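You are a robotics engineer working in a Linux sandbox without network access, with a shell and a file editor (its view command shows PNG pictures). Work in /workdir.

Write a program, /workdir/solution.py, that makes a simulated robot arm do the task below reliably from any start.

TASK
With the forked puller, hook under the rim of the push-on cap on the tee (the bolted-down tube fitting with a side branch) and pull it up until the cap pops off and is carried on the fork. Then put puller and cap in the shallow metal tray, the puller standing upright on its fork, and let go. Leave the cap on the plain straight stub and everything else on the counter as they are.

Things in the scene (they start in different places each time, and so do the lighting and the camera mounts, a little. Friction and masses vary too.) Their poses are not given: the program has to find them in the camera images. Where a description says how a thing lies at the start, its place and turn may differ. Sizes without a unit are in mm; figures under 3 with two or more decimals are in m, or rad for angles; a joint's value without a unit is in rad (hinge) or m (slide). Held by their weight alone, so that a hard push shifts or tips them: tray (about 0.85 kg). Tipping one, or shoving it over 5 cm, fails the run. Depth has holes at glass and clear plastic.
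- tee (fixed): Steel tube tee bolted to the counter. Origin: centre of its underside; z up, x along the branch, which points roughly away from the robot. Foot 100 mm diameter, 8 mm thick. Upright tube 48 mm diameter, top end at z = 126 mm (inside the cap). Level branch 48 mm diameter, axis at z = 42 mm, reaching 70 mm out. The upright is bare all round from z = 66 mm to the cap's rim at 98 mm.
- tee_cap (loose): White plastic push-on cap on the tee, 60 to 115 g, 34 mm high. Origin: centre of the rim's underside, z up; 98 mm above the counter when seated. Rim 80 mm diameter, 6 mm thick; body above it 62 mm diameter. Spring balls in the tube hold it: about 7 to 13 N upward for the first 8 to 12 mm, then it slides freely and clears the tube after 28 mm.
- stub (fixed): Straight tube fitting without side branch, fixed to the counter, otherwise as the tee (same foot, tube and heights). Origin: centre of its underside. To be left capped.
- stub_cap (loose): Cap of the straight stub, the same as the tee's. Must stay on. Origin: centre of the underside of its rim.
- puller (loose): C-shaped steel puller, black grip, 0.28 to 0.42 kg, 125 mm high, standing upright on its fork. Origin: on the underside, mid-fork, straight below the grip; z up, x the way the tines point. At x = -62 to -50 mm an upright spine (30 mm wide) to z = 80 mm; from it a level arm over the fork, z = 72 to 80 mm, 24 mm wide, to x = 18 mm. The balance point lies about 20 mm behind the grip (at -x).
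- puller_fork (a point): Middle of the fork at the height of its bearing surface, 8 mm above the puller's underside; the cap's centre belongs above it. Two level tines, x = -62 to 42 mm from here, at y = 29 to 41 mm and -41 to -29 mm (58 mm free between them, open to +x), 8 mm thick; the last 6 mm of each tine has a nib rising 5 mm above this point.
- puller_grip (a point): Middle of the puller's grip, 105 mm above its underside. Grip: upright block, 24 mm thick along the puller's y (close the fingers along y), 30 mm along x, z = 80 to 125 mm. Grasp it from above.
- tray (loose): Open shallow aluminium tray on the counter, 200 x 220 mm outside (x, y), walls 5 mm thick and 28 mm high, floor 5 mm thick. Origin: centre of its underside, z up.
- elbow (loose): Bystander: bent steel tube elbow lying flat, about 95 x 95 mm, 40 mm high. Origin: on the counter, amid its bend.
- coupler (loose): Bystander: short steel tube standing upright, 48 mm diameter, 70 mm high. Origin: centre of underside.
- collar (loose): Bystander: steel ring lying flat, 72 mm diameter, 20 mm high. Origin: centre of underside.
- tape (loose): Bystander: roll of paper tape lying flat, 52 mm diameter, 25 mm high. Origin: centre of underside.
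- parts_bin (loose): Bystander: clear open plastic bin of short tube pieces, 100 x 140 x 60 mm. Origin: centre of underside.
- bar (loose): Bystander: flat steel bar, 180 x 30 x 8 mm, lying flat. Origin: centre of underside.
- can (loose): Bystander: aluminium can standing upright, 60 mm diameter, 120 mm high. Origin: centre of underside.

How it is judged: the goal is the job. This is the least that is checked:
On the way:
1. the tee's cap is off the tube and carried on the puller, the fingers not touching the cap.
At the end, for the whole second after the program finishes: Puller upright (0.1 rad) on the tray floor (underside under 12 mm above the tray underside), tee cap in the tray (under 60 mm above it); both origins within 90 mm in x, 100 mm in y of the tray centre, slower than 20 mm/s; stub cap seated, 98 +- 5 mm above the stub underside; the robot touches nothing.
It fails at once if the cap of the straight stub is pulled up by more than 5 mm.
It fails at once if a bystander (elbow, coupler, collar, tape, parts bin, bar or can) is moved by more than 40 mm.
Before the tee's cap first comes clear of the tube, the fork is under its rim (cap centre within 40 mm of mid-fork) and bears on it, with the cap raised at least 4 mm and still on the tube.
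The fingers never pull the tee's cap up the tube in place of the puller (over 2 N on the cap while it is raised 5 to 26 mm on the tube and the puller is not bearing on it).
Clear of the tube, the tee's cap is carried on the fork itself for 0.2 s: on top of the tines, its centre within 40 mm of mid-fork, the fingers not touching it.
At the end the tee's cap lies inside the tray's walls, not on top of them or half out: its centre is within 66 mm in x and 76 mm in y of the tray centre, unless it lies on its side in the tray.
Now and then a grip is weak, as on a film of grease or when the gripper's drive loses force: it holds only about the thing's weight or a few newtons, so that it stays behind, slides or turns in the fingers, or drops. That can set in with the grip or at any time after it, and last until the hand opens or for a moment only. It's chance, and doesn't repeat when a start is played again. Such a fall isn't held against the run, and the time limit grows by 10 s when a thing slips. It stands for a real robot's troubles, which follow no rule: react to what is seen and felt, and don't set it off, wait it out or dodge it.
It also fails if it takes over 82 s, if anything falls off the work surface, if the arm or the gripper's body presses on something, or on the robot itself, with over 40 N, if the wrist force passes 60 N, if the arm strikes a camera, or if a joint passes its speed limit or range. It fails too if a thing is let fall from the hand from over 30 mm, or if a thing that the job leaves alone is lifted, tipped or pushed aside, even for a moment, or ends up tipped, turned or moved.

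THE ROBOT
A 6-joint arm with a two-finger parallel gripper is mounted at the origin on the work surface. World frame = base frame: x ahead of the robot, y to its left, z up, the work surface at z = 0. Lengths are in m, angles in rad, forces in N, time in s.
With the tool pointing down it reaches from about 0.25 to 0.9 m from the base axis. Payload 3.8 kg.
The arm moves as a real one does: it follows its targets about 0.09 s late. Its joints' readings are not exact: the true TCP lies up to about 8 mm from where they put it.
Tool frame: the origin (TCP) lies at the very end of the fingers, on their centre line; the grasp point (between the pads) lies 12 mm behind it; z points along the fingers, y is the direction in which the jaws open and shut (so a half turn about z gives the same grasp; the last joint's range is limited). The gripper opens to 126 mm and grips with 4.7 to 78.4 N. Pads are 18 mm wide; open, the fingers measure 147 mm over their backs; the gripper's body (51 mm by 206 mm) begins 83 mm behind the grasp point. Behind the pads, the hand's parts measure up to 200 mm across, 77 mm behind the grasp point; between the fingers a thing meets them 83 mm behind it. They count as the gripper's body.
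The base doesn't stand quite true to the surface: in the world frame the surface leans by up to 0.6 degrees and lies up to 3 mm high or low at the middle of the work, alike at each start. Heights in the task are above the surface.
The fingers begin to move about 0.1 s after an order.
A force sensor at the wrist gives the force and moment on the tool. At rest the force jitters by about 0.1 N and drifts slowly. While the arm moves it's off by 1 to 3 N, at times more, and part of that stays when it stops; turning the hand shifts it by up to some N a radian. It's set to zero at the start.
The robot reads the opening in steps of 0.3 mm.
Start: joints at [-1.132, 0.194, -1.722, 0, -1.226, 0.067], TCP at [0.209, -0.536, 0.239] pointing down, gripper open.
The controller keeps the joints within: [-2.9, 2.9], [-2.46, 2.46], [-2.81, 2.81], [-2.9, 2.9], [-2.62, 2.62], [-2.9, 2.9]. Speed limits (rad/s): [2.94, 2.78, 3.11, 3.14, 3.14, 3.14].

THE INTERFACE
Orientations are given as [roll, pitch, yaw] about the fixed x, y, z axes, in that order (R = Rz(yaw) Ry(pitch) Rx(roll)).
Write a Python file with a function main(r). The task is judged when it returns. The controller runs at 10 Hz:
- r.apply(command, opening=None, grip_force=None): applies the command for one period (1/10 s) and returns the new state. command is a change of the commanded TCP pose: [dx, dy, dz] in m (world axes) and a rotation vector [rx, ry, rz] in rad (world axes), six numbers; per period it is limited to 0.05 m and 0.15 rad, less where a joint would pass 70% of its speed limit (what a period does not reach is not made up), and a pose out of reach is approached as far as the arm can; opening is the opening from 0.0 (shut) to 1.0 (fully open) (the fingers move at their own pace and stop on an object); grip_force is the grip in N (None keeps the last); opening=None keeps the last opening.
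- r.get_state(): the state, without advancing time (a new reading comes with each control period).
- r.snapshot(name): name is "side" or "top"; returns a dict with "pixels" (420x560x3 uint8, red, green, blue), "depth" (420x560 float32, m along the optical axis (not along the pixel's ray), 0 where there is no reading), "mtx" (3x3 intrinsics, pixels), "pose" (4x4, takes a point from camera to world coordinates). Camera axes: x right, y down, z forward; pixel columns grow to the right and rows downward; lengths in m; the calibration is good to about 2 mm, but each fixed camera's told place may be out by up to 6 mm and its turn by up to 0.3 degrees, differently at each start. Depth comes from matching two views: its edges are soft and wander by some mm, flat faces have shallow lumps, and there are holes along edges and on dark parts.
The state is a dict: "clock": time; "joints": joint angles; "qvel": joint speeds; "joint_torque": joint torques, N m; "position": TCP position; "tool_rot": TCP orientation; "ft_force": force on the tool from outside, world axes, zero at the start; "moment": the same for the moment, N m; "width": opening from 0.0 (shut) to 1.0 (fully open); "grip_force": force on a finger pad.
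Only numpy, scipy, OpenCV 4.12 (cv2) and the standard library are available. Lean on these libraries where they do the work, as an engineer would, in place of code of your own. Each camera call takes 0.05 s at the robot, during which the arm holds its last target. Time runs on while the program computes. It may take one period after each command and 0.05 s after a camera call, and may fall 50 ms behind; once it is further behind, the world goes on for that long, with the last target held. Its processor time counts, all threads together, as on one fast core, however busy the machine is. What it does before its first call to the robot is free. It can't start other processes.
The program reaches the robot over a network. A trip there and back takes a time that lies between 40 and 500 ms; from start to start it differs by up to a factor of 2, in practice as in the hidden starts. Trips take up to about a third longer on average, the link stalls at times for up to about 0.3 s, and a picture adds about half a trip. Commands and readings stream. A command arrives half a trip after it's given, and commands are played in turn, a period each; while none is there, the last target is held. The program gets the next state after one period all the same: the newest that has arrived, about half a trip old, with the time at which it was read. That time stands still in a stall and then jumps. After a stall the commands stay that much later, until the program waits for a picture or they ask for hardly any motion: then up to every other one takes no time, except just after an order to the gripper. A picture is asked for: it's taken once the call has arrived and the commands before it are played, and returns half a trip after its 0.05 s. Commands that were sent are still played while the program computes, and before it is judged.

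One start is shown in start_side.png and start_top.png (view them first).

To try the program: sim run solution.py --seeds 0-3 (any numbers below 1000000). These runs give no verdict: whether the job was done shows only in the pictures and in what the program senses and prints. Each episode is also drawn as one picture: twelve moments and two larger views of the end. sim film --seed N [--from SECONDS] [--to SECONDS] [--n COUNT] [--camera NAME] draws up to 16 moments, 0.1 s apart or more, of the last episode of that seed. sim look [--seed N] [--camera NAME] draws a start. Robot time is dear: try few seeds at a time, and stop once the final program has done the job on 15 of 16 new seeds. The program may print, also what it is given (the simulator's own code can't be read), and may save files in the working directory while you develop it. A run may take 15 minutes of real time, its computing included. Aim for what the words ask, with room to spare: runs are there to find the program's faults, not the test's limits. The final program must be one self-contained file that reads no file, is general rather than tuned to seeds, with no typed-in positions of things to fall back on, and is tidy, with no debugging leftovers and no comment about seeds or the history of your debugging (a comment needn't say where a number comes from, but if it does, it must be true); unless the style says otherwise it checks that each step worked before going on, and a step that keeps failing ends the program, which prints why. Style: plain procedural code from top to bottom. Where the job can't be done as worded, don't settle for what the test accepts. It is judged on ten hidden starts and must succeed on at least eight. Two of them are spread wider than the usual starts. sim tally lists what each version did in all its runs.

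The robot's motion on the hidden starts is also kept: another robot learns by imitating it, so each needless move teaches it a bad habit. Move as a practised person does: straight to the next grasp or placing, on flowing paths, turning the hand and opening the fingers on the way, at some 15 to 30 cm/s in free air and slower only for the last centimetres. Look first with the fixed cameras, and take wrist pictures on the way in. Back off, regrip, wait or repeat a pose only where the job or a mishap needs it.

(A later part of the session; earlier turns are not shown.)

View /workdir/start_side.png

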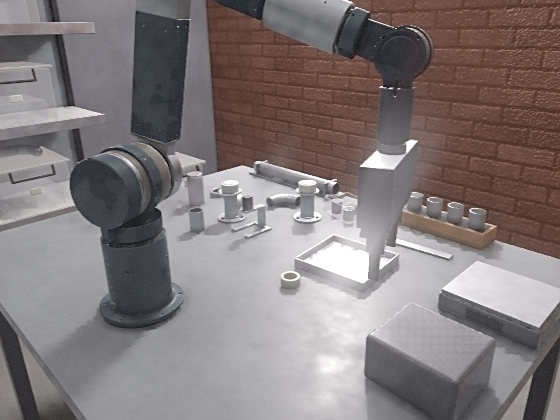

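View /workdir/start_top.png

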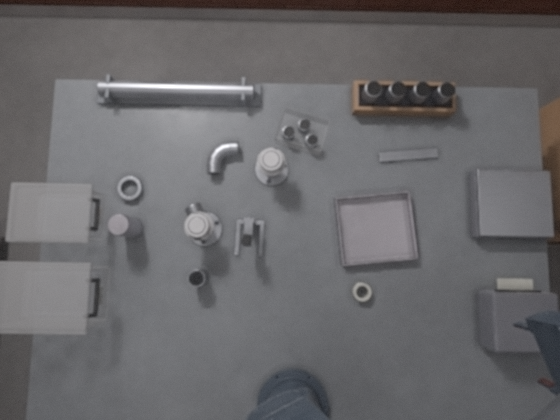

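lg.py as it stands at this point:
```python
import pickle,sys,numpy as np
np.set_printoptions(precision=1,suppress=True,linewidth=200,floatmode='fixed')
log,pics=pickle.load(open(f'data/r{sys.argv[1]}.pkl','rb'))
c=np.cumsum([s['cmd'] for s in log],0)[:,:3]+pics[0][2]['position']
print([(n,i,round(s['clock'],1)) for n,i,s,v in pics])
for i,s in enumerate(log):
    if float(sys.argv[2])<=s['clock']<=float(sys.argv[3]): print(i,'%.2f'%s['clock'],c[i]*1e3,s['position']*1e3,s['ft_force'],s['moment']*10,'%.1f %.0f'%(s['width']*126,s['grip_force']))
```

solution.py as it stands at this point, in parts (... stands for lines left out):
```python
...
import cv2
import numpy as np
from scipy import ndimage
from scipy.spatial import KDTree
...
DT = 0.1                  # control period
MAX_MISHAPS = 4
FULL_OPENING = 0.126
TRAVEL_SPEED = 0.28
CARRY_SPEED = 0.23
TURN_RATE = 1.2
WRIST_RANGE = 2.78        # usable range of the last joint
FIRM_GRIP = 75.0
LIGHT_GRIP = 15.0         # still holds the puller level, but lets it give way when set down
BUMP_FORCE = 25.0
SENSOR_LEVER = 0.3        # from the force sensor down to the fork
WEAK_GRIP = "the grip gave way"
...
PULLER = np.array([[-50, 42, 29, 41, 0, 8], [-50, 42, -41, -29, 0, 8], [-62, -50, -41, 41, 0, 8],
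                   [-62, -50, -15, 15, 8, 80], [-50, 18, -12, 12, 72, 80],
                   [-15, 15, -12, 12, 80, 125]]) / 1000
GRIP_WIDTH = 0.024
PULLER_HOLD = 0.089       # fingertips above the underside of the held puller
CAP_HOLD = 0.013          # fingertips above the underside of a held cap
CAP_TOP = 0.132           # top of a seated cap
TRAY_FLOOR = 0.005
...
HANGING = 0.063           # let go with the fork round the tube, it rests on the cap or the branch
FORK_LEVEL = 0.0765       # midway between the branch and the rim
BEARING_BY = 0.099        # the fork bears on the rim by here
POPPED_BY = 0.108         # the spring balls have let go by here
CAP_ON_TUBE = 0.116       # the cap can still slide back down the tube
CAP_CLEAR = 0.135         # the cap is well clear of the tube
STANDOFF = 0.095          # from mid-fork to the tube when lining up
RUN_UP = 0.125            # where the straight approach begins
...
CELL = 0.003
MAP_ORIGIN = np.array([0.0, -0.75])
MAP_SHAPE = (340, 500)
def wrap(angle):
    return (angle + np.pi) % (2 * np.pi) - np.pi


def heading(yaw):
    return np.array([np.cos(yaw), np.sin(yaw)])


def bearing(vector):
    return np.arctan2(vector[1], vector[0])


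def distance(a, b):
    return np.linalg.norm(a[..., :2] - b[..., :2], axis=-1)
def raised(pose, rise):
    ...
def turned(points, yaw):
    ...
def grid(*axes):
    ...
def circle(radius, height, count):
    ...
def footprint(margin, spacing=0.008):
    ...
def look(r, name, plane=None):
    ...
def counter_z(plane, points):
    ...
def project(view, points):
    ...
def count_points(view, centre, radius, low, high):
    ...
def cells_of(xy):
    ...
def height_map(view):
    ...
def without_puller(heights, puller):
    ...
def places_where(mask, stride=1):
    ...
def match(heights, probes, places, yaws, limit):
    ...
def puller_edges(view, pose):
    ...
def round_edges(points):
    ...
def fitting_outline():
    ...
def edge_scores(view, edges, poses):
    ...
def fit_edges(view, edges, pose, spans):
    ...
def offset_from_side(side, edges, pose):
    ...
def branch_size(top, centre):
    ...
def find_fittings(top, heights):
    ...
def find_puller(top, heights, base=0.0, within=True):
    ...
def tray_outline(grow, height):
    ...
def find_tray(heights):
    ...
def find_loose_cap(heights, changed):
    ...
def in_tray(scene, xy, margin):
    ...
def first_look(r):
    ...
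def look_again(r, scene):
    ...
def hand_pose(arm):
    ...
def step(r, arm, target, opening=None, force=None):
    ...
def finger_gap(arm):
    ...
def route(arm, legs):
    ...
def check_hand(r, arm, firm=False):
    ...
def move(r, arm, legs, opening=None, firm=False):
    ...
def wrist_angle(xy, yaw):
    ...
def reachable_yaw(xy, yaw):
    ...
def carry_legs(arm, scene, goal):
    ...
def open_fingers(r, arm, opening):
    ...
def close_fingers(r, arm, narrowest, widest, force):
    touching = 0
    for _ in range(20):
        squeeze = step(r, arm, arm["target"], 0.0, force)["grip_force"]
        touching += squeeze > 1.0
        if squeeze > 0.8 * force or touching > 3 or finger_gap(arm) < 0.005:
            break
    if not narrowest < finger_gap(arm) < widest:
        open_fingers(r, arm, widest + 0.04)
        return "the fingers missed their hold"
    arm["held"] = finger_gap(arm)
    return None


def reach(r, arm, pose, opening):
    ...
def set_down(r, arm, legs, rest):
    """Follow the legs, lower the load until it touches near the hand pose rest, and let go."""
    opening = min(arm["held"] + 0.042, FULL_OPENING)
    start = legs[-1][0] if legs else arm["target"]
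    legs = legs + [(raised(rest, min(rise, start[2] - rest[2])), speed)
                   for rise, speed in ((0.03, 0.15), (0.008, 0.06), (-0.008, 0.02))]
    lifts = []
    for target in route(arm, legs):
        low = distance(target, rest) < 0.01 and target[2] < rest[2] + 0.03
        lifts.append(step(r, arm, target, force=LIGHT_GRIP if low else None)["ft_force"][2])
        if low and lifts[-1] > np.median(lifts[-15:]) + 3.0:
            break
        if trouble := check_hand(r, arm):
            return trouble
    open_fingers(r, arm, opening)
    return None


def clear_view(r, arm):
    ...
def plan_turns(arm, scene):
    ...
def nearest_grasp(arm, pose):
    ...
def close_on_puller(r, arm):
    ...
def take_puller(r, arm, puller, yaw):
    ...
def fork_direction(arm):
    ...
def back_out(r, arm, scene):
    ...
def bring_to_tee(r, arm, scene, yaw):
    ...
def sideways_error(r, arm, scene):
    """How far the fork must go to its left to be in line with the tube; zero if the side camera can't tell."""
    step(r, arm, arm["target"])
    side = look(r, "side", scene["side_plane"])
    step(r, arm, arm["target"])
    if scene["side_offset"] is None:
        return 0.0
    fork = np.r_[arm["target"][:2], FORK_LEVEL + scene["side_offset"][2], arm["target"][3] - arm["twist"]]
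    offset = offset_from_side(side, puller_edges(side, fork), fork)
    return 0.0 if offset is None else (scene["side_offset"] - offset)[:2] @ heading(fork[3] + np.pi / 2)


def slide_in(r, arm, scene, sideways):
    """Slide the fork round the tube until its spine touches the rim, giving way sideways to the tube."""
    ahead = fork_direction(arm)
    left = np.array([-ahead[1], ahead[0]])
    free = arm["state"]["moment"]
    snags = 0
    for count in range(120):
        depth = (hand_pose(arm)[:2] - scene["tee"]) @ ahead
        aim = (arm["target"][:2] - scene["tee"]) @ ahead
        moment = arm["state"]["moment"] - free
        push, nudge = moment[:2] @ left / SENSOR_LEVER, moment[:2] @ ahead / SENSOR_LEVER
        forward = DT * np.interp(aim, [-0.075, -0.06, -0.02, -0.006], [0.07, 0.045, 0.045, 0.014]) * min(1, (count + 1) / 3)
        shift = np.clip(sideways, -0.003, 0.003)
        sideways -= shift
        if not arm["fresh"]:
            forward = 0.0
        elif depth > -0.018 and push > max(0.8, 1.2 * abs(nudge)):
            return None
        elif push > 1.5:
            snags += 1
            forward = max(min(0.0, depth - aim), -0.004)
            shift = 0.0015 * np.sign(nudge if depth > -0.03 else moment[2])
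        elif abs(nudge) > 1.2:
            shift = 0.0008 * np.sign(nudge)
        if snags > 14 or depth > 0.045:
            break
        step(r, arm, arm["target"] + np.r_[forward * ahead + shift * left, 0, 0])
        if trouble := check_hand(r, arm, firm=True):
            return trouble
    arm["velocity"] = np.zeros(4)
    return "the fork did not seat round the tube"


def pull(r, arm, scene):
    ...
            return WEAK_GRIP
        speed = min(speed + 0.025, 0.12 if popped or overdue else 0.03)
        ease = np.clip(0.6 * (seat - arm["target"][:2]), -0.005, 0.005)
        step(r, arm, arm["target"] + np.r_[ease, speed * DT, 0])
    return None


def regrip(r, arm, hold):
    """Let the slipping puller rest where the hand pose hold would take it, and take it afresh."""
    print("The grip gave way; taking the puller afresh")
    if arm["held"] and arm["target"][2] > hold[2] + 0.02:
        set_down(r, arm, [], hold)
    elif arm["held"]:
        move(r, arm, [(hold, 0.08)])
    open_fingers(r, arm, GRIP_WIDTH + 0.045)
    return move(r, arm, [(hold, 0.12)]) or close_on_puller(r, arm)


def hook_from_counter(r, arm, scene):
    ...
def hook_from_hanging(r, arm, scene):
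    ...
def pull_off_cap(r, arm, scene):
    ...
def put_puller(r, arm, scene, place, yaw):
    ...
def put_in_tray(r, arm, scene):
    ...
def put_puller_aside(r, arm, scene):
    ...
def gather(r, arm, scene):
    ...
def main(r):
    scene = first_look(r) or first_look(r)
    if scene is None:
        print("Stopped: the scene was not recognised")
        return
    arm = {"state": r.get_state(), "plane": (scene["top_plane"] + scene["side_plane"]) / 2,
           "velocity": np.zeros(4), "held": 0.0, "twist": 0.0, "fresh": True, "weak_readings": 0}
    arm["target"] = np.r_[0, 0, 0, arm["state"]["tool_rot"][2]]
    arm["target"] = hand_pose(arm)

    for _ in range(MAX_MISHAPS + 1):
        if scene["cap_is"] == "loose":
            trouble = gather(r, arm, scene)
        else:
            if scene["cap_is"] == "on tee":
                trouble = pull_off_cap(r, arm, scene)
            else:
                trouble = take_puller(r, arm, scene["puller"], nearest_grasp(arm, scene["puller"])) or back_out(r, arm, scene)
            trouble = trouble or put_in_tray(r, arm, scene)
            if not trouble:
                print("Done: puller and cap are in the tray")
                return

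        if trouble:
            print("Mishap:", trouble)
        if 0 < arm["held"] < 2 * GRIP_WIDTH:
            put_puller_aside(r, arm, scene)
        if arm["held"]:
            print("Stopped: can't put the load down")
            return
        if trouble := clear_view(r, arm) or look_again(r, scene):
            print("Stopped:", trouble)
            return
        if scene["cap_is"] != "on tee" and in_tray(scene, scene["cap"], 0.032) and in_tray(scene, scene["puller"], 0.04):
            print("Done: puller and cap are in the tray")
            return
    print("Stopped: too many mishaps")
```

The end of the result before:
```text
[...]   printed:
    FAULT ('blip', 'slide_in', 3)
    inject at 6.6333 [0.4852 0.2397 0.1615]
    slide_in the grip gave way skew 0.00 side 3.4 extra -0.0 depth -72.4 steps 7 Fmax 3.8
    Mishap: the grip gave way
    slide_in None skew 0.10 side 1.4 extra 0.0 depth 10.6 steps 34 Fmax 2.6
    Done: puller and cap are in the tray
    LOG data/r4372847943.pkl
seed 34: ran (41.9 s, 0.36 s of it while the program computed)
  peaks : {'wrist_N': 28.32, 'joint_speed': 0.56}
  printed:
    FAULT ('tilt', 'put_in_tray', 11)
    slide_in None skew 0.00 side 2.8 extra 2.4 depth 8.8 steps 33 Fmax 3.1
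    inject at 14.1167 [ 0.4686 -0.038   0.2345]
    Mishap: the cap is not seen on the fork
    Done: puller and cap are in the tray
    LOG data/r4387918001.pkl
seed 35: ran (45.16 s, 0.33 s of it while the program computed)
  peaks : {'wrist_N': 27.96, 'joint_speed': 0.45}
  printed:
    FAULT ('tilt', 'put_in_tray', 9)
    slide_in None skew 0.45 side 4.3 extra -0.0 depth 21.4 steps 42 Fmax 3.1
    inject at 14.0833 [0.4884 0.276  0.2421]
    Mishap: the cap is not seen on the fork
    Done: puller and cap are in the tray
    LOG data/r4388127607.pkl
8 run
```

```bash
cd /workdir; python3 t8.py 4345516864 4345591443 4369980685 4372847943 4387918001 4388127607; python3 lg.py 4345516864 7 16 | cut -c1-130; python3 lg.py 4345591443 7.5 11 | cut -c1-130
```

View /workdir/a.png

```text
4345516864 [0.644 0.168] [0.5   0.059 0.    2.717] [ 0.48  -0.246  0.005 -0.171]
  top the puller is not standing upright anywhere in view [0.5   0.059 0.    2.717] on tee None
4345591443 [ 0.614 -0.035] [ 0.576  0.166  0.    -0.118] [ 0.516 -0.33   0.005 -0.251]
  side 97 231
4369980685 [0.51  0.317] [0.515 0.127 0.    2.129] [ 0.513 -0.351  0.005 -0.311]
  top None [0.449 0.223 0.    1.271] on tee None
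  side 141 137
4372847943 [0.543 0.315] [0.538 0.126 0.    1.283] [ 0.579 -0.345  0.005  0.329]
  top None [0.484 0.247 0.    0.879] on tee None
  side 69 151
4387918001 [0.477 0.087] [0.578 0.205 0.    0.733] [ 0.45  -0.255  0.005  0.129]
  side 101 4
  top None [ 0.45  -0.248  0.005  1.407] loose [0.231 0.126 0.    0.   ]
  top None [ 0.46  -0.212  0.005  0.124] loose [0.231 0.129 0.    0.   ]
  top None [ 0.46  -0.213  0.005  0.09 ] loose [ 0.45  -0.318  0.005  0.   ]
4388127607 [0.504 0.356] [ 0.42  -0.078  0.    -1.349] [ 0.399 -0.357  0.005 -0.051]
  side 153 1
  top None [ 0.396 -0.36   0.005  1.394] loose [0.381 0.441 0.    0.   ]
  top None [ 0.41  -0.411  0.005 -0.06 ] loose [0.375 0.438 0.    0.   ]
  top None [ 0.408 -0.416  0.005 -0.141] loose [ 0.387 -0.315  0.005  0.   ]
[('top', 0, 0.2), ('side', 0, 0.5), ('side', 67, 7.6), ('top', 186, 19.8)]
63 7.02 [575.3  98.7 161.9] [565.1  84.4 168.5] [-0.2 -0.2 -3.6] [ 0.5 -0.6 -0.1] 23.5 75
64 7.12 [576.9 100.3 161.9] [571.0  90.2 168.3] [-0.5 -0.3 -2.9] [ 0.8 -0.7 -0.2] 23.5 75
65 7.22 [577.2 100.6 161.9] [575.5  95.6 166.5] [ 0.0  0.1 -2.9] [ 1.1 -1.1  0.1] 23.5 75
66 7.32 [577.2 100.6 161.9] [577.4  98.8 164.4] [-0.0  0.2 -3.5] [ 1.1 -1.0 -0.0] 23.5 75
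67 7.70 [577.2 100.6 161.9] [577.3  99.8 163.1] [-0.5 -0.2 -3.4] [ 0.6 -0.6  0.0] 23.5 75
68 7.80 [576.7 104.4 161.9] [577.3  99.8 163.1] [-0.4 -0.4 -3.3] [ 0.7 -1.0 -0.1] 23.5 75
69 7.90 [577.9 109.8 161.8] [577.3  99.8 163.1] [-0.4 -0.3 -3.3] [ 0.5 -0.7  0.2] 23.5 75
70 8.00 [580.7 116.9 161.8] [577.3 101.7 163.2] [-0.3 -1.1 -3.2] [ 0.0 -0.7  0.1] 23.5 75
71 8.10 [583.6 123.9 161.7] [577.9 106.6 163.1] [-0.3 -0.0 -3.4] [ 0.7 -0.9  0.1] 23.5 75
72 8.20 [586.3 130.9 161.7] [579.7 113.4 163.0] [-1.0 -0.4 -3.6] [ 0.5 -0.6 -0.0] 23.5 75
73 8.30 [590.3 134.9 161.7] [583.0 120.9 162.9] [-0.5  0.0 -3.0] [ 0.7 -0.8  0.0] 23.5 75
74 8.40 [593.7 138.3 161.6] [585.9 128.1 162.7] [-0.3  0.3 -3.6] [ 0.9 -0.8 -0.0] 23.5 75
75 8.50 [596.8 141.5 161.6] [589.0 133.5 162.6] [-0.7 -0.1 -3.5] [ 1.1 -0.5 -0.0] 23.5 75
76 8.60 [600.0 144.6 161.6] [592.8 136.9 162.7] [-0.4 -1.8 -3.0] [-4.8  0.8 -0.8] 23.5 75
77 8.70 [598.3 140.8 161.6] [594.7 138.8 162.3] [ -3.9 -11.0  -1.6] [-30.9   8.8  -4.7] 23.5 74
78 8.80 [596.6 136.9 161.7] [596.6 140.2 161.8] [ -5.0 -15.0  -1.4] [-45.5  11.6  -6.6] 23.5 75
79 8.90 [597.6 135.9 161.7] [597.8 140.7 161.6] [  0.1 -14.2  -5.1] [-41.5  -1.4  -6.3] 23.5 75
80 9.00 [598.7 134.8 161.7] [597.6 140.3 161.4] [ -0.3 -12.9  -0.8] [-38.2  -2.0  -6.1] 23.5 75
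81 9.10 [599.7 133.8 161.7] [597.4 139.1 161.0] [-0.8 -6.9 -2.4] [-20.1   0.8  -3.1] 23.5 75
82 9.20 [600.8 132.7 161.7] [597.6 138.4 161.0] [-1.4 -3.8 -3.7] [-10.4   2.5  -1.6] 23.5 75
83 9.30 [601.9 131.6 161.7] [598.0 137.2 161.1] [-0.1  0.4 -3.3] [ 1.3 -1.3 -0.0] 23.5 75
84 9.40 [605.1 134.8 161.7] [599.0 134.9 161.1] [-0.2 -0.1 -3.1] [ 0.8 -1.2  0.0] 23.5 75
85 9.50 [608.2 138.0 161.7] [600.0 132.4 161.1] [-0.2 -0.5 -3.4] [ 0.4 -1.0 -0.0] 23.5 75
86 9.60 [611.4 141.2 161.7] [602.1 132.2 162.7] [-1.3 -0.6 -3.9] [ 0.5  0.4 -0.1] 23.5 75
87 9.70 [614.6 144.4 161.7] [608.2 134.0 165.6] [-0.1  0.2 -3.3] [ 0.5 -1.0 -0.1] 23.5 75
88 9.80 [617.8 147.5 161.7] [613.7 136.1 165.5] [-0.1 -0.6 -3.0] [ 0.1 -1.1  0.1] 23.5 75
89 9.90 [621.0 150.7 161.7] [616.6 139.7 164.0] [-0.4 -0.1 -3.1] [ 0.4 -0.6  0.0] 23.5 75
90 10.00 [624.1 153.9 161.6] [618.3 143.8 162.9] [-0.5 -0.0 -3.3] [ 0.6 -0.7  0.0] 23.5 75
91 10.10 [627.3 157.1 161.6] [620.9 147.9 162.7] [-0.2 -0.1 -3.1] [ 0.7 -0.7  0.0] 23.5 75
92 10.20 [630.4 160.2 161.6] [623.9 151.6 162.8] [-0.3 -0.0 -3.6] [ 0.6 -0.7  0.0] 23.5 75
93 10.30 [632.9 162.6 161.6] [626.9 155.0 162.9] [-0.2 -0.3 -3.6] [ 0.8 -0.7 -0.0] 23.5 75
94 10.40 [634.8 164.5 161.6] [629.9 158.2 162.8] [-0.5 -0.0 -4.0] [ 0.8 -0.8  0.2] 23.5 75
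95 10.50 [636.2 166.0 161.6] [632.7 161.0 162.7] [-0.2 -0.2 -3.3] [ 0.8 -0.8  0.1] 23.5 75
96 10.60 [637.4 167.2 161.6] [634.7 163.1 162.6] [-0.6 -0.1 -3.4] [ 0.8 -1.0  0.2] 23.5 75
97 10.70 [638.4 168.2 161.6] [636.2 164.6 162.6] [-0.3 -0.5 -3.3] [ 0.7 -0.7  0.0] 23.5 75
98 10.80 [639.4 169.1 161.6] [637.4 165.8 162.7] [-0.4 -0.3 -3.6] [ 0.7 -0.8  0.2] 23.5 75
99 10.90 [640.4 170.1 161.6] [638.4 166.8 162.7] [-0.3 -0.2 -3.4] [ 0.8 -0.7  0.0] 23.5 75
100 11.00 [641.3 171.1 161.6] [639.4 167.8 162.8] [-0.4 -0.5 -3.2] [ 0.7 -0.9  0.0] 23.5 75
101 11.10 [642.3 172.1 161.6] [640.2 169.1 162.7] [-0.7 -0.1 -3.4] [ 1.2 -0.5 -0.1] 23.5 75
102 11.20 [643.3 173.1 161.6] [641.2 170.2 162.7] [-0.2 -0.1 -3.2] [ 0.5 -0.7  0.2] 23.5 75
103 11.30 [644.3 174.1 161.5] [642.2 171.2 162.6] [-0.2 -0.2 -3.3] [ 0.7 -0.8  0.0] 23.5 75
104 11.40 [645.3 175.1 161.5] [643.2 172.2 162.6] [-0.1 -0.3 -3.3] [ 0.8 -0.8  0.1] 23.5 75
105 11.50 [646.3 176.1 161.5] [644.2 173.2 162.6] [-0.3 -0.0 -3.3] [ 0.7 -0.7 -0.0] 23.5 75
106 11.60 [647.3 177.1 161.5] [645.2 174.2 162.6] [-0.6 -0.1 -3.3] [ 0.6 -0.7  0.1] 23.5 75
107 11.70 [648.3 178.1 161.5] [646.2 175.2 162.6] [-0.5 -0.2 -3.4] [ 0.6 -0.8  0.0] 23.5 75
108 11.80 [649.3 179.0 161.5] [647.2 176.2 162.6] [-0.3 -0.1 -3.2] [ 0.7 -0.8  0.0] 23.5 75
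109 11.90 [650.3 180.0 161.5] [648.2 177.2 162.6] [-0.3 -0.0 -3.3] [ 0.7 -0.8 -0.0] 23.5 75
110 12.00 [651.2 181.0 161.5] [649.2 178.2 162.6] [-0.3 -0.2 -3.3] [ 0.7 -0.8  0.0] 23.5 75
111 12.10 [652.2 182.0 161.5] [650.1 179.2 162.6] [-0.5  0.0 -3.3] [ 0.6 -0.7  0.0] 23.5 75
112 12.20 [653.2 183.0 161.5] [651.1 180.1 162.6] [-0.4 -0.2 -3.3] [ 0.6 -0.7  0.0] 23.5 75
113 12.30 [654.2 184.0 161.5] [651.8 181.0 162.5] [-1.6 -2.0 -3.4] [-4.3  2.4 -0.1] 23.5 75
114 12.40 [649.8 179.2 164.0] [652.4 181.7 162.3] [-2.6 -3.4 -3.1] [-8.5  5.6 -0.2] 23.5 75
115 12.50 [648.1 177.3 167.0] [653.2 182.4 162.1] [-3.1 -4.0 -3.3] [-10.5   7.5  -0.4] 23.5 75
116 12.60 [647.4 176.6 170.0] [653.1 182.4 162.3] [-1.0 -3.0 -4.1] [-7.2  1.3  0.1] 23.5 75
117 12.70 [647.1 176.2 173.0] [651.1 181.6 164.6] [ 6.5 -5.9 -5.9] [-17.2 -21.4   1.3] 23.5 75
118 12.80 [647.0 176.1 176.0] [650.5 181.2 168.6] [ 5.8 -5.5 -5.1] [-16.2 -18.0   0.8] 23.5 75
119 12.90 [646.9 176.1 179.0] [649.8 180.7 171.7] [ 6.3 -5.7 -5.4] [-16.7 -21.1   1.2] 23.5 75
120 13.00 [646.9 176.1 182.0] [649.0 180.1 173.5] [ 8.6 -7.5 -5.7] [-21.0 -27.6   1.7] 23.5 75
121 13.10 [646.9 176.0 185.0] [648.1 179.5 175.2] [11.2 -9.4 -6.4] [-26.4 -34.7   1.6] 23.5 75
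122 13.20 [646.9 176.0 188.0] [647.4 179.0 177.3] [ 12.1 -11.1 -11.1] [-31.7 -38.1   1.8] 23.5 76
123 13.30 [646.9 176.0 191.0] [647.0 178.6 179.5] [ 12.5 -12.2 -13.2] [-34.2 -38.5   1.7] 23.5 76
124 13.40 [646.9 176.0 194.0] [646.8 178.4 182.1] [ 12.3 -12.3 -13.3] [-34.7 -38.2   1.6] 23.5 76
125 13.50 [646.9 176.0 197.0] [646.8 178.4 185.1] [ 12.2 -12.4 -13.6] [-34.5 -37.5   1.3] 23.5 76
126 13.60 [646.9 176.0 200.0] [646.9 178.4 188.4] [ 11.6 -12.0  -8.6] [-34.3 -35.3   1.0] 23.5 75
127 13.70 [646.9 176.0 203.0] [647.0 178.5 192.0] [ 10.0 -10.5  -7.7] [-30.8 -32.0   0.7] 23.5 75
128 13.80 [646.9 176.0 206.0] [647.1 178.5 195.1] [  9.8 -10.2  -6.4] [-28.8 -31.0   0.8] 23.5 75
129 13.90 [646.9 176.0 204.8] [647.1 178.6 198.3] [ 8.9 -9.0 -4.7] [-25.7 -29.2   0.9] 23.5 75
130 14.00 [646.9 176.0 199.9] [647.1 178.6 201.4] [ 8.8 -9.2 -6.3] [-25.9 -28.1   0.9] 23.5 75
131 14.10 [646.9 176.0 190.9] [647.2 178.6 202.3] [ 7.8 -8.2 -4.3] [-24.3 -25.4   0.8] 23.5 75
132 14.20 [646.9 176.0 180.6] [647.2 178.6 202.3] [ 7.9 -8.3 -4.6] [-24.4 -25.2   0.9] 23.5 75
133 14.30 [646.9 176.0 171.9] [648.4 179.2 200.9] [ 2.8 -2.8 -1.7] [-9.1 -8.6  0.1] 23.5 75
134 14.40 [646.9 176.0 165.4] [649.0 179.4 192.8] [ 2.2 -3.0 -0.7] [-7.3 -7.1 -0.2] 24.0 15
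135 14.50 [649.0 179.4 192.8] [646.8 178.7 179.7] [ 0.5 -2.7 -3.4] [-4.7 -4.4  0.2] 24.0 15
136 14.60 [649.0 179.4 192.8] [645.8 177.4 169.4] [ 2.2 -2.0 -5.4] [-4.8 -8.9  0.3] 24.0 15
137 14.70 [649.0 179.4 192.8] [643.4 176.4 173.1] [-2.9 -0.9 -2.1] [-0.6  1.9  0.0] 27.7 0
138 14.80 [649.0 179.4 192.8] [648.5 178.1 186.6] [ 0.6 -0.1  0.9] [ 0.3 -1.0 -0.0] 46.6 0
139 14.90 [649.0 179.4 192.8] [650.0 178.7 191.3] [-0.5 -0.1 -0.1] [ 0.0  0.1 -0.0] 62.5 0
140 15.00 [650.0 178.7 191.3] [649.7 178.5 192.1] [-0.3 -0.2 -0.2] [ 0.3 -0.0  0.1] 65.0 0
141 15.10 [650.0 178.6 190.3] [649.6 178.5 192.7] [-0.3 -0.3  0.5] [ 0.0 -0.2  0.0] 65.3 0
142 15.20 [649.7 178.4 186.3] [649.6 178.5 192.7] [-0.2 -0.0  0.2] [ 0.0 -0.2  0.0] 67.3 0
143 15.30 [649.1 177.9 178.3] [649.6 178.5 192.7] [-0.3 -0.0  0.0] [ 0.1 -0.1  0.0] 68.7 0
144 15.40 [648.3 177.2 167.7] [649.9 178.6 192.7] [-0.8 -0.2  0.4] [-0.1  0.5  0.0] 69.0 0
145 15.50 [647.6 176.6 157.9] [651.9 179.3 189.5] [0.1 0.2 1.3] [-0.1 -0.3 -0.2] 69.0 0
146 15.60 [647.1 176.3 151.5] [650.4 178.6 178.6] [-0.2 -0.1  1.4] [-0.0  0.1  0.0] 69.0 0
147 15.70 [646.9 176.1 148.7] [647.9 176.8 164.7] [-0.3 -0.2 -0.3] [ 0.0 -0.0  0.1] 69.0 0
148 15.80 [646.9 176.0 148.0] [646.5 175.6 154.5] [-0.4  0.3 -0.6] [ 0.0 -0.1  0.1] 69.0 0
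149 15.90 [646.9 176.0 148.0] [646.4 175.3 149.9] [ 0.0  0.0 -0.6] [ 0.1 -0.1  0.1] 69.0 0
150 16.00 [646.9 176.0 148.0] [647.0 175.4 149.1] [-0.3 -0.3 -0.2] [ 0.1 -0.1  0.0] 69.0 0
[('top', 0, 0.2), ('side', 0, 0.5), ('side', 72, 8.1), ('side', 179, 19.2)]
68 7.53 [539.0 -96.1 160.9] [ 527.0 -106.1  167.2] [ 0.0 -1.9 -4.3] [-0.6 -0.6  0.3] 24.0 72
69 7.62 [540.3 -95.1 160.9] [ 529.7 -103.7  161.6] [-1.1 -0.5 -4.2] [ 0.4 -0.1  0.3] 24.0 72
70 7.72 [540.5 -94.9 160.9] [536.3 -99.7 161.7] [ 0.2 -0.7 -3.8] [ 0.7 -1.4  0.3] 24.0 72
71 7.83 [540.5 -94.9 160.9] [540.3 -96.9 162.6] [ 0.7 -0.5 -3.4] [ 0.7 -1.4  0.2] 24.0 72
72 8.21 [540.5 -94.9 160.9] [540.9 -95.7 162.5] [-0.0 -0.8 -3.2] [ 0.6 -0.7  0.2] 24.0 72
73 8.31 [544.2 -95.8 160.9] [540.9 -95.7 162.5] [-0.1 -0.5 -3.3] [ 0.7 -0.6  0.3] 24.0 72
74 8.41 [549.2 -94.5 160.9] [541.0 -95.7 162.5] [ 0.1 -0.4 -2.7] [ 0.4 -0.5  0.2] 24.0 72
75 8.51 [554.6 -90.1 160.9] [542.1 -95.8 161.5] [-0.9 -0.5 -3.6] [0.7 0.2 0.2] 24.0 72
76 8.61 [560.1 -85.7 160.8] [547.5 -95.9 161.4] [-0.3 -0.8 -3.4] [-0.1 -0.5  0.2] 24.0 72
77 8.71 [565.4 -81.3 160.8] [554.5 -93.3 161.7] [ 0.5 -1.3 -3.2] [ 0.2 -0.8  0.2] 24.0 72
78 8.81 [569.8 -77.7 160.8] [560.8 -88.5 161.7] [ 0.4 -1.1 -3.0] [ 0.5 -1.7  0.4] 24.0 72
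79 8.91 [573.4 -74.7 160.8] [565.1 -83.5 161.7] [ 0.4 -0.8 -3.9] [ 0.8 -0.6  0.2] 24.0 72
80 9.01 [576.9 -71.9 160.7] [569.5 -79.4 161.7] [ 0.2 -0.6 -3.8] [ 0.7 -0.8  0.3] 24.0 72
81 9.11 [580.4 -69.0 160.7] [573.1 -76.2 161.8] [-0.2 -0.8 -3.4] [ 0.6 -0.8  0.2] 24.0 72
82 9.21 [583.9 -66.2 160.7] [576.3 -73.4 161.8] [-0.1 -1.0 -3.1] [ 0.4 -0.6  0.3] 24.0 72
83 9.31 [587.4 -63.3 160.7] [578.4 -70.7 161.5] [-5.3 -1.1 -3.0] [-0.5 14.1  2.7] 24.0 72
84 9.41 [583.3 -64.7 160.7] [580.1 -67.8 160.8] [-9.7 -0.4 -3.0] [ 1.5 26.5  4.7] 24.0 71
85 9.51 [579.3 -66.1 160.7] [582.5 -64.9 160.3] [-7.4  1.5 -1.5] [ 7.4 22.3  4.1] 23.7 73
86 9.61 [578.3 -64.9 160.7] [583.3 -64.0 160.2] [-9.1  1.5 -4.3] [ 7.6 25.8  4.9] 23.7 73
87 9.71 [577.4 -63.8 160.7] [581.8 -63.9 159.7] [-0.2 -0.8 -3.3] [ 0.5 -0.3  0.3] 23.7 73
88 9.81 [580.9 -60.9 160.6] [580.3 -63.9 160.0] [ 0.1 -0.9 -3.6] [ 0.7 -0.8  0.2] 23.7 73
89 9.91 [584.4 -58.1 160.6] [578.8 -63.8 160.7] [-0.3 -0.8 -3.3] [ 0.6 -0.4  0.2] 23.7 73
90 10.01 [587.8 -55.2 160.6] [578.5 -63.5 161.1] [-1.3 -1.0 -4.3] [0.3 0.2 0.2] 23.7 73
91 10.11 [591.3 -52.4 160.6] [580.2 -61.3 162.1] [-0.8 -0.7 -3.1] [ 0.3 -0.4  0.1] 23.7 73
92 10.21 [594.8 -49.5 160.6] [585.2 -57.9 163.4] [-8.1  3.4 -2.8] [12.9 22.3  4.7] 23.7 73
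93 10.31 [590.8 -50.9 160.6] [589.4 -54.2 162.4] [-7.9  6.4 -3.0] [21.1 21.5  4.9] 23.7 73
94 10.40 [593.8 -47.4 160.5] [592.7 -51.4 161.9] [-5.7  4.7 -3.3] [17.1 16.1  3.5] 23.7 73
95 10.51 [596.7 -44.0 160.5] [594.1 -50.3 162.0] [-4.7  3.9 -3.5] [15.1 13.2  2.8] 23.7 73
96 10.61 [599.6 -40.6 160.5] [594.3 -49.5 162.1] [-2.2  0.6 -3.7] [5.9 5.3 1.1] 23.7 73
97 10.71 [601.7 -37.9 160.5] [596.5 -46.5 162.7] [-0.6 -1.1 -3.8] [ 0.4 -0.2  0.3] 23.7 73
98 10.81 [603.7 -36.2 160.4] [600.5 -42.9 163.0] [-0.3 -1.1 -3.5] [ 0.5 -0.9  0.2] 23.7 73
99 10.91 [605.3 -34.9 160.4] [602.6 -39.6 162.5] [ 0.1 -0.9 -3.6] [ 0.6 -0.8  0.3] 23.7 73
```

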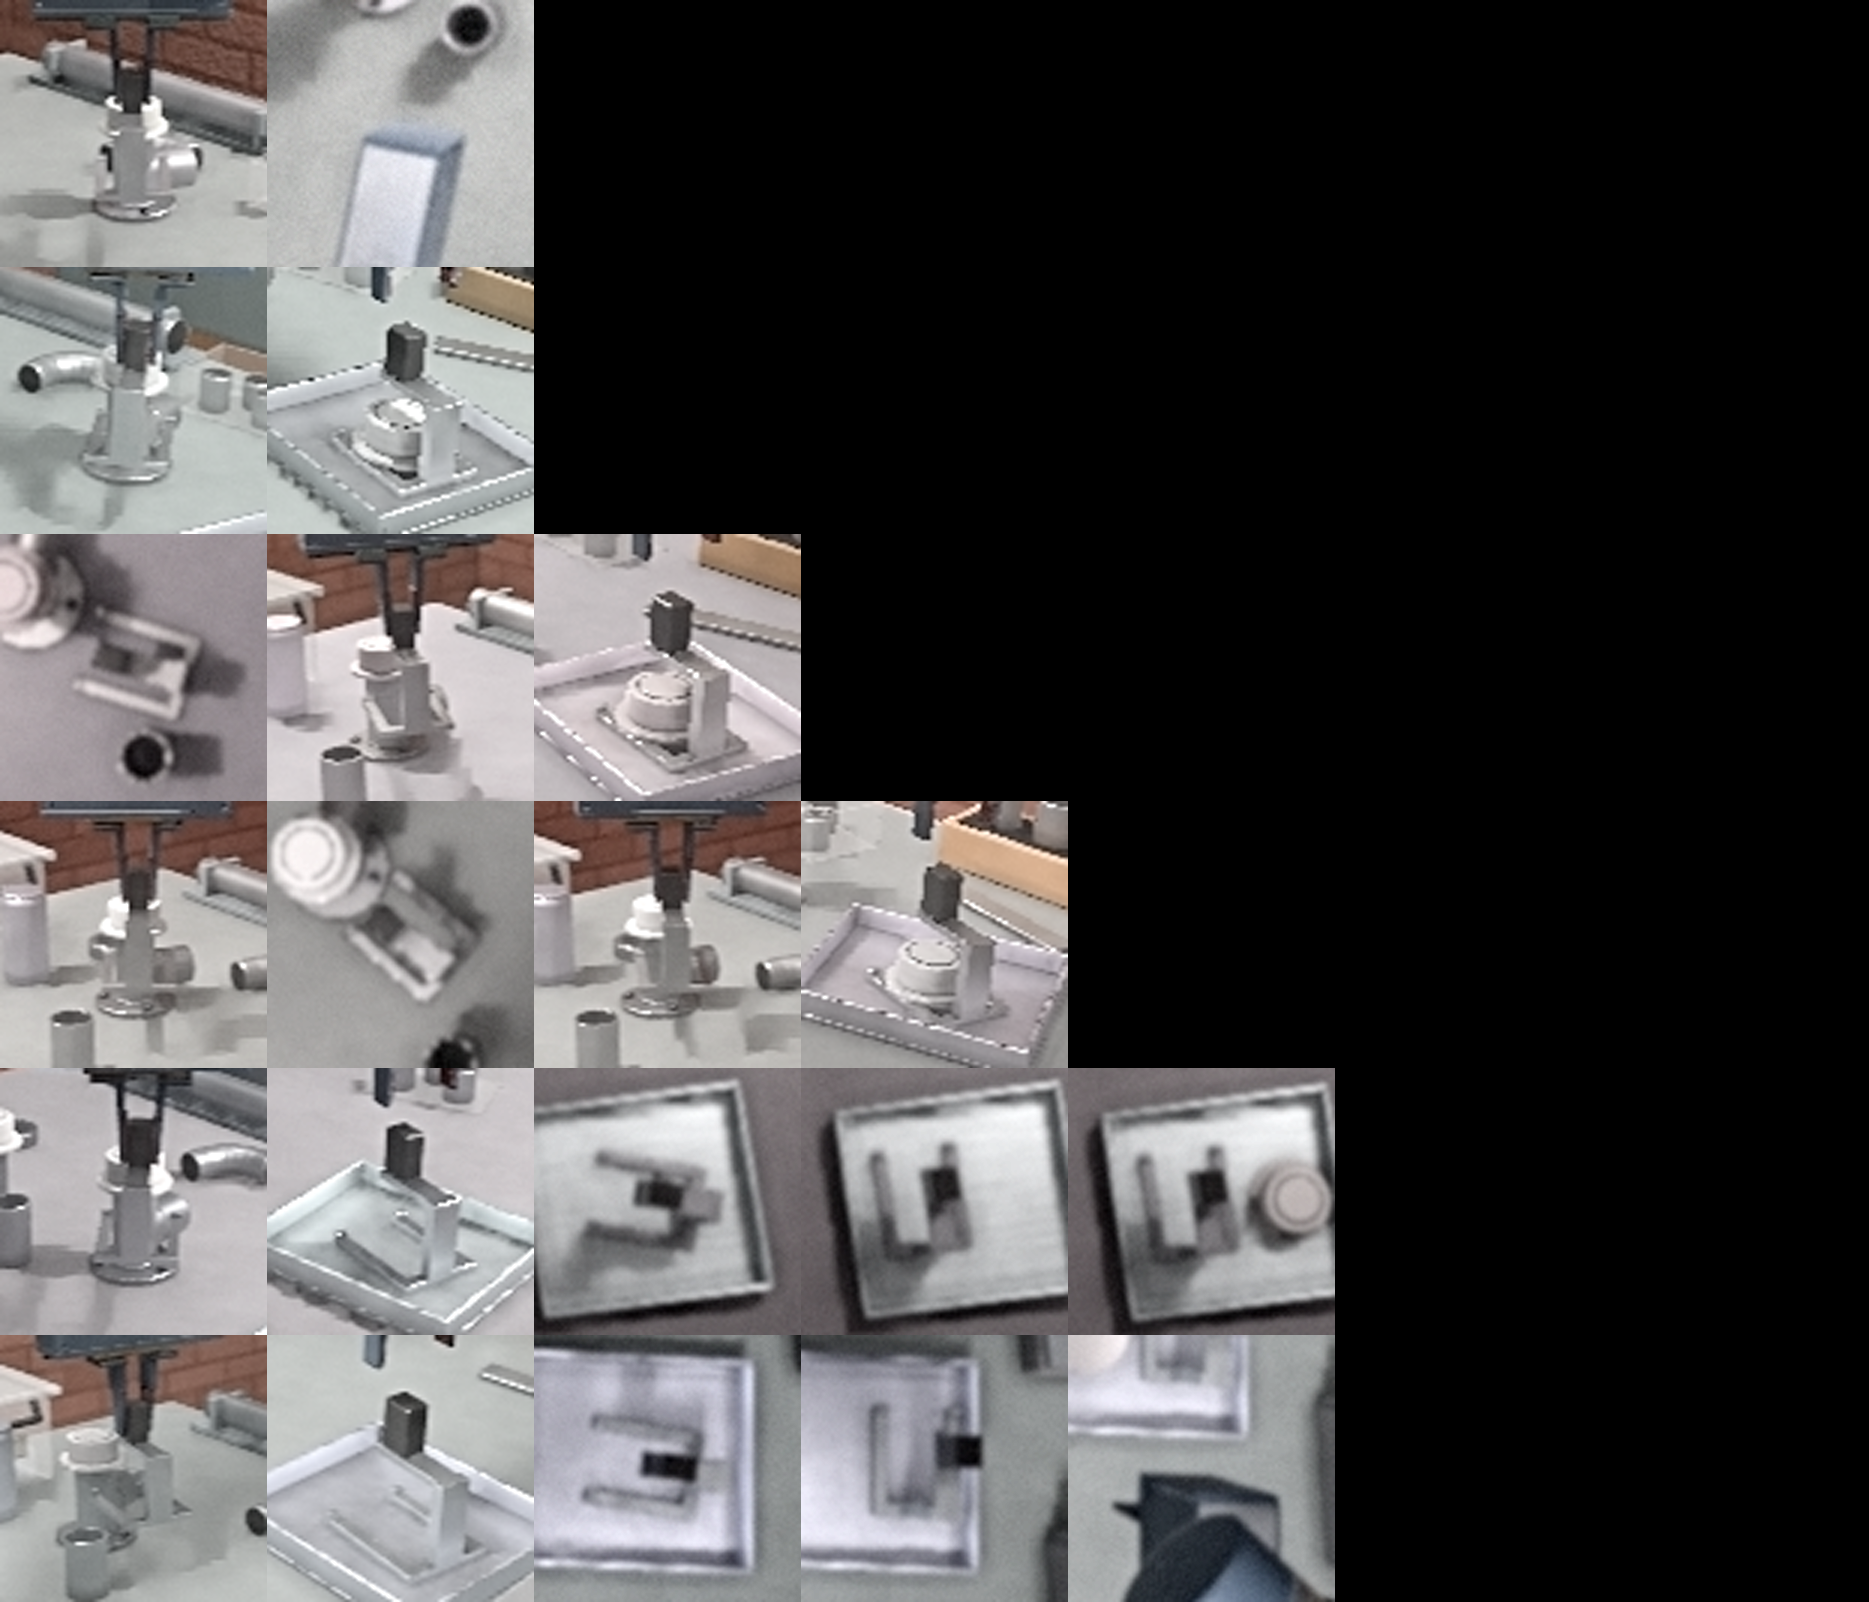

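```bash
cd /workdir; python3 - <<'E'
s=open('solution.py').read()
def rep(a,b):
    global s
    assert s.count(a)==1,(s.count(a),a); s=s.replace(a,b)
rep('''    lifts = []
''','')
rep('''        lifts.append(step(r, arm, target, force=LIGHT_GRIP if low else None)["ft_force"][2])
        if low and lifts[-1] > np.median(lifts[-15:]) + 3.0:
''','''        state = step(r, arm, target, force=LIGHT_GRIP if low else None)
        if low and state["ft_force"][2] > arm["tare"] + 2.0:
''')
rep('''    touching = 0
''','''    arm["tare"], touching = arm["state"]["ft_force"][2], 0
''')
rep('"twist": 0.0, "fresh"','"tare": 0.0, "twist": 0.0, "fresh"')
rep("        set_down(r, arm, [], hold)","        set_down(r, arm, [(raised(hold, 0.02), 0.07)], hold)")
a=s.index('def slide_in');b=s.index('def regrip')
s=s[:a]+'''def fork_load(arm):
    """The level forces on the fork, backwards and to its left, and the twist; taken from the moment, which drifts less."""
    ahead = fork_direction(arm)
    moment = arm["state"]["moment"] - arm["free_moment"]
    return moment[:2] @ left_of(ahead) / SENSOR_LEVER, moment[:2] @ ahead / SENSOR_LEVER, moment[2]


def slide_in(r, arm, scene, sideways):
    """Slide the fork round the tube until its spine touches the rim, giving way sideways to the tube."""
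    ahead = fork_direction(arm)
    arm["free_moment"] = arm["state"]["moment"]
    snags = 0
    for count in range(120):
        depth = (hand_pose(arm)[:2] - scene["tee"]) @ ahead
        aim = (arm["target"][:2] - scene["tee"]) @ ahead
        push, nudge, twist = fork_load(arm)
        speed = np.interp(aim, [-0.075, -0.06, -0.018, -0.004], [0.07, 0.045, 0.045, 0.015])
        forward = speed * DT * min(1, (count + 1) / 3)
        if not arm["fresh"]:
            forward = 0.0
        elif depth > -0.018 and push > max(0.8, 1.2 * abs(nudge)):
            return None
        elif push > 1.5:
            snags += 1
            forward = np.clip(depth - aim, -0.004, 0.0)
            sideways += 0.0017 * np.sign(nudge if depth > -0.03 else twist)
        elif abs(nudge) > 1.2:
            sideways += 0.0008 * np.sign(nudge)
        if snags > 14 or depth > 0.045:
            break
        shift = np.clip(sideways, -0.003, 0.003)
        sideways -= shift
        step(r, arm, arm["target"] + np.r_[forward * ahead + shift * left_of(ahead), 0, 0])
        if trouble := check_hand(r, arm, firm=True):
            return trouble
    arm["velocity"] = np.zeros(4)
    return "the fork did not seat round the tube"


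def pull(r, arm, scene):
    """Ease off the rim to centre the cap, and pull up until it has popped and is clear of the tube."""
    ahead = fork_direction(arm)
    back = (arm["target"] - hand_pose(arm))[:2] @ ahead + 0.007
    unloaded = arm["state"]["ft_force"][2]
    scene["pulls"] += 1
    peak, popped, speed = 0.0, False, 0.0
    while (aim := arm["target"][2] - PULLER_HOLD) < CAP_CLEAR:
        if trouble := check_hand(r, arm, firm=aim < CAP_ON_TUBE):
            return trouble
        height = hand_pose(arm)[2] - PULLER_HOLD
        load = unloaded - arm["state"]["ft_force"][2]
        peak = max(peak, load)
        popped = popped or (peak > 4.5 and load < 0.55 * peak)
        overdue = (height > BEARING_BY and peak < 3.0) or (height > POPPED_BY and not popped and load < 6.5)
        # A cap that was tugged before may already be past the spring balls, so then no pop is required.
        if overdue and scene["pulls"] == 1:
            arm["velocity"] = np.zeros(4)
            return WEAK_GRIP
        speed = min(speed + 0.025, 0.12 if popped or overdue else 0.03)
        ease = min(0.6 * back, 0.005)
        back -= ease
        nudge = fork_load(arm)[1]
        shift = 0.0007 * np.sign(nudge) if arm["fresh"] and abs(nudge) > 2.5 else 0.0
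        step(r, arm, arm["target"] + np.r_[shift * left_of(ahead) - ease * ahead, speed * DT, 0])
    return None


'''+s[b:]
rep('''def bearing(vector):''','''def left_of(direction):
    return np.array([-direction[1], direction[0]])


def bearing(vector):''')
rep('@ heading(fork[3] + np.pi / 2)','@ left_of(fork_direction(arm))')
open('solution.py','w').write(s)
E
cat > prb.py <<'E'

def pull(r,arm,scene):
    u=fork_direction(arm);l=left_of(u)
    ref=r.pics[-1][2]["position"][:2]
    move(r,arm,[(arm["target"]-np.r_[.012*u,0,0],.03)]);b=arm["target"].copy();o=[]
    for sg in (1,-1):
        for i in range(40):
            step(r,arm,arm["target"]+np.r_[sg*.0005*l,0,0])
            if fork_load(arm)[1]*sg<-1.0: break
        o.append((hand_pose(arm)[:2]-ref)@l*1e3); move(r,arm,[(b,.03)])
    print('GAP %.1f %.1f centre %.1f'%(*o,np.mean(o)),'cmd-read %.1f'%((b[:2]-ref)@l*1e3))
    raise SystemExit
E
cat solution.py dbg.py prb.py > x.py; sim run x.py --seeds 28-37 | grep -E "slide_in|GAP|LOG|Mishap|gave|^seed.*ran"
```

```text
seed 28: ran (17.56 s, 0.12 s of it while the program computed)
    slide_in None skew 0.00 side -2.0 extra 0.0 depth 14.2 steps 35 Fmax 1.8
    GAP 5.0 -5.3 centre -0.1 cmd-read -1.4
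    LOG data/r4459188061.pkl
seed 29: ran (17.93 s, 0.12 s of it while the program computed)
    slide_in None skew 0.00 side 3.4 extra 0.0 depth 14.9 steps 36 Fmax 2.1
    GAP 9.9 -0.5 centre 4.7 cmd-read 3.9
    LOG data/r4460219679.pkl
seed 30: ran (19.0 s, 0.12 s of it while the program computed)
    slide_in None skew 0.00 side 1.2 extra 5.0 depth 19.4 steps 42 Fmax 6.6
    GAP 10.7 0.5 centre 5.6 cmd-read 7.1
    LOG data/r4459893753.pkl
seed 31: ran (16.89 s, 0.11 s of it while the program computed)
    slide_in None skew 0.00 side 8.8 extra 0.0 depth 13.5 steps 37 Fmax 2.9
    GAP 15.5 5.2 centre 10.3 cmd-read 9.6
    LOG data/r4458796689.pkl
seed 32: ran (15.88 s, 0.11 s of it while the program computed)
    slide_in None skew 0.20 side 0.8 extra 0.0 depth 7.3 steps 30 Fmax 1.1
    GAP 7.4 -2.6 centre 2.4 cmd-read 1.5
    LOG data/r4474140576.pkl
seed 33: ran (15.82 s, 0.11 s of it while the program computed)
    slide_in None skew 0.00 side 3.4 extra -0.0 depth 8.0 steps 31 Fmax 2.5
    GAP 10.7 0.6 centre 5.6 cmd-read 4.5
    LOG data/r4475593821.pkl
seed 34: ran (18.12 s, 0.11 s of it while the program computed)
    slide_in None skew 0.00 side 4.6 extra 0.0 depth 8.6 steps 31 Fmax 1.7
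    GAP 11.9 1.6 centre 6.8 cmd-read 5.3
    LOG data/r4478457187.pkl
seed 35: ran (19.77 s, 0.11 s of it while the program computed)
    The grip gave way; taking the puller afresh
    slide_in None skew 0.45 side 6.1 extra -0.0 depth 21.7 steps 40 Fmax 2.9
    GAP 7.1 -3.4 centre 1.9 cmd-read 6.4
    LOG data/r4483340200.pkl
seed 36: ran (20.47 s, 0.13 s of it while the program computed)
    The grip gave way; taking the puller afresh
    slide_in None skew 0.00 side 2.6 extra -0.0 depth 15.8 steps 37 Fmax 2.2
    GAP 8.9 -1.2 centre 3.9 cmd-read 3.2
    LOG data/r4497280559.pkl
seed 37: ran (16.19 s, 0.12 s of it while the program computed)
    slide_in None skew 0.05 side 7.2 extra -0.0 depth 3.8 steps 28 Fmax 2.3
    GAP 12.4 2.2 centre 7.3 cmd-read 7.8
    LOG data/r4493646046.pkl
```

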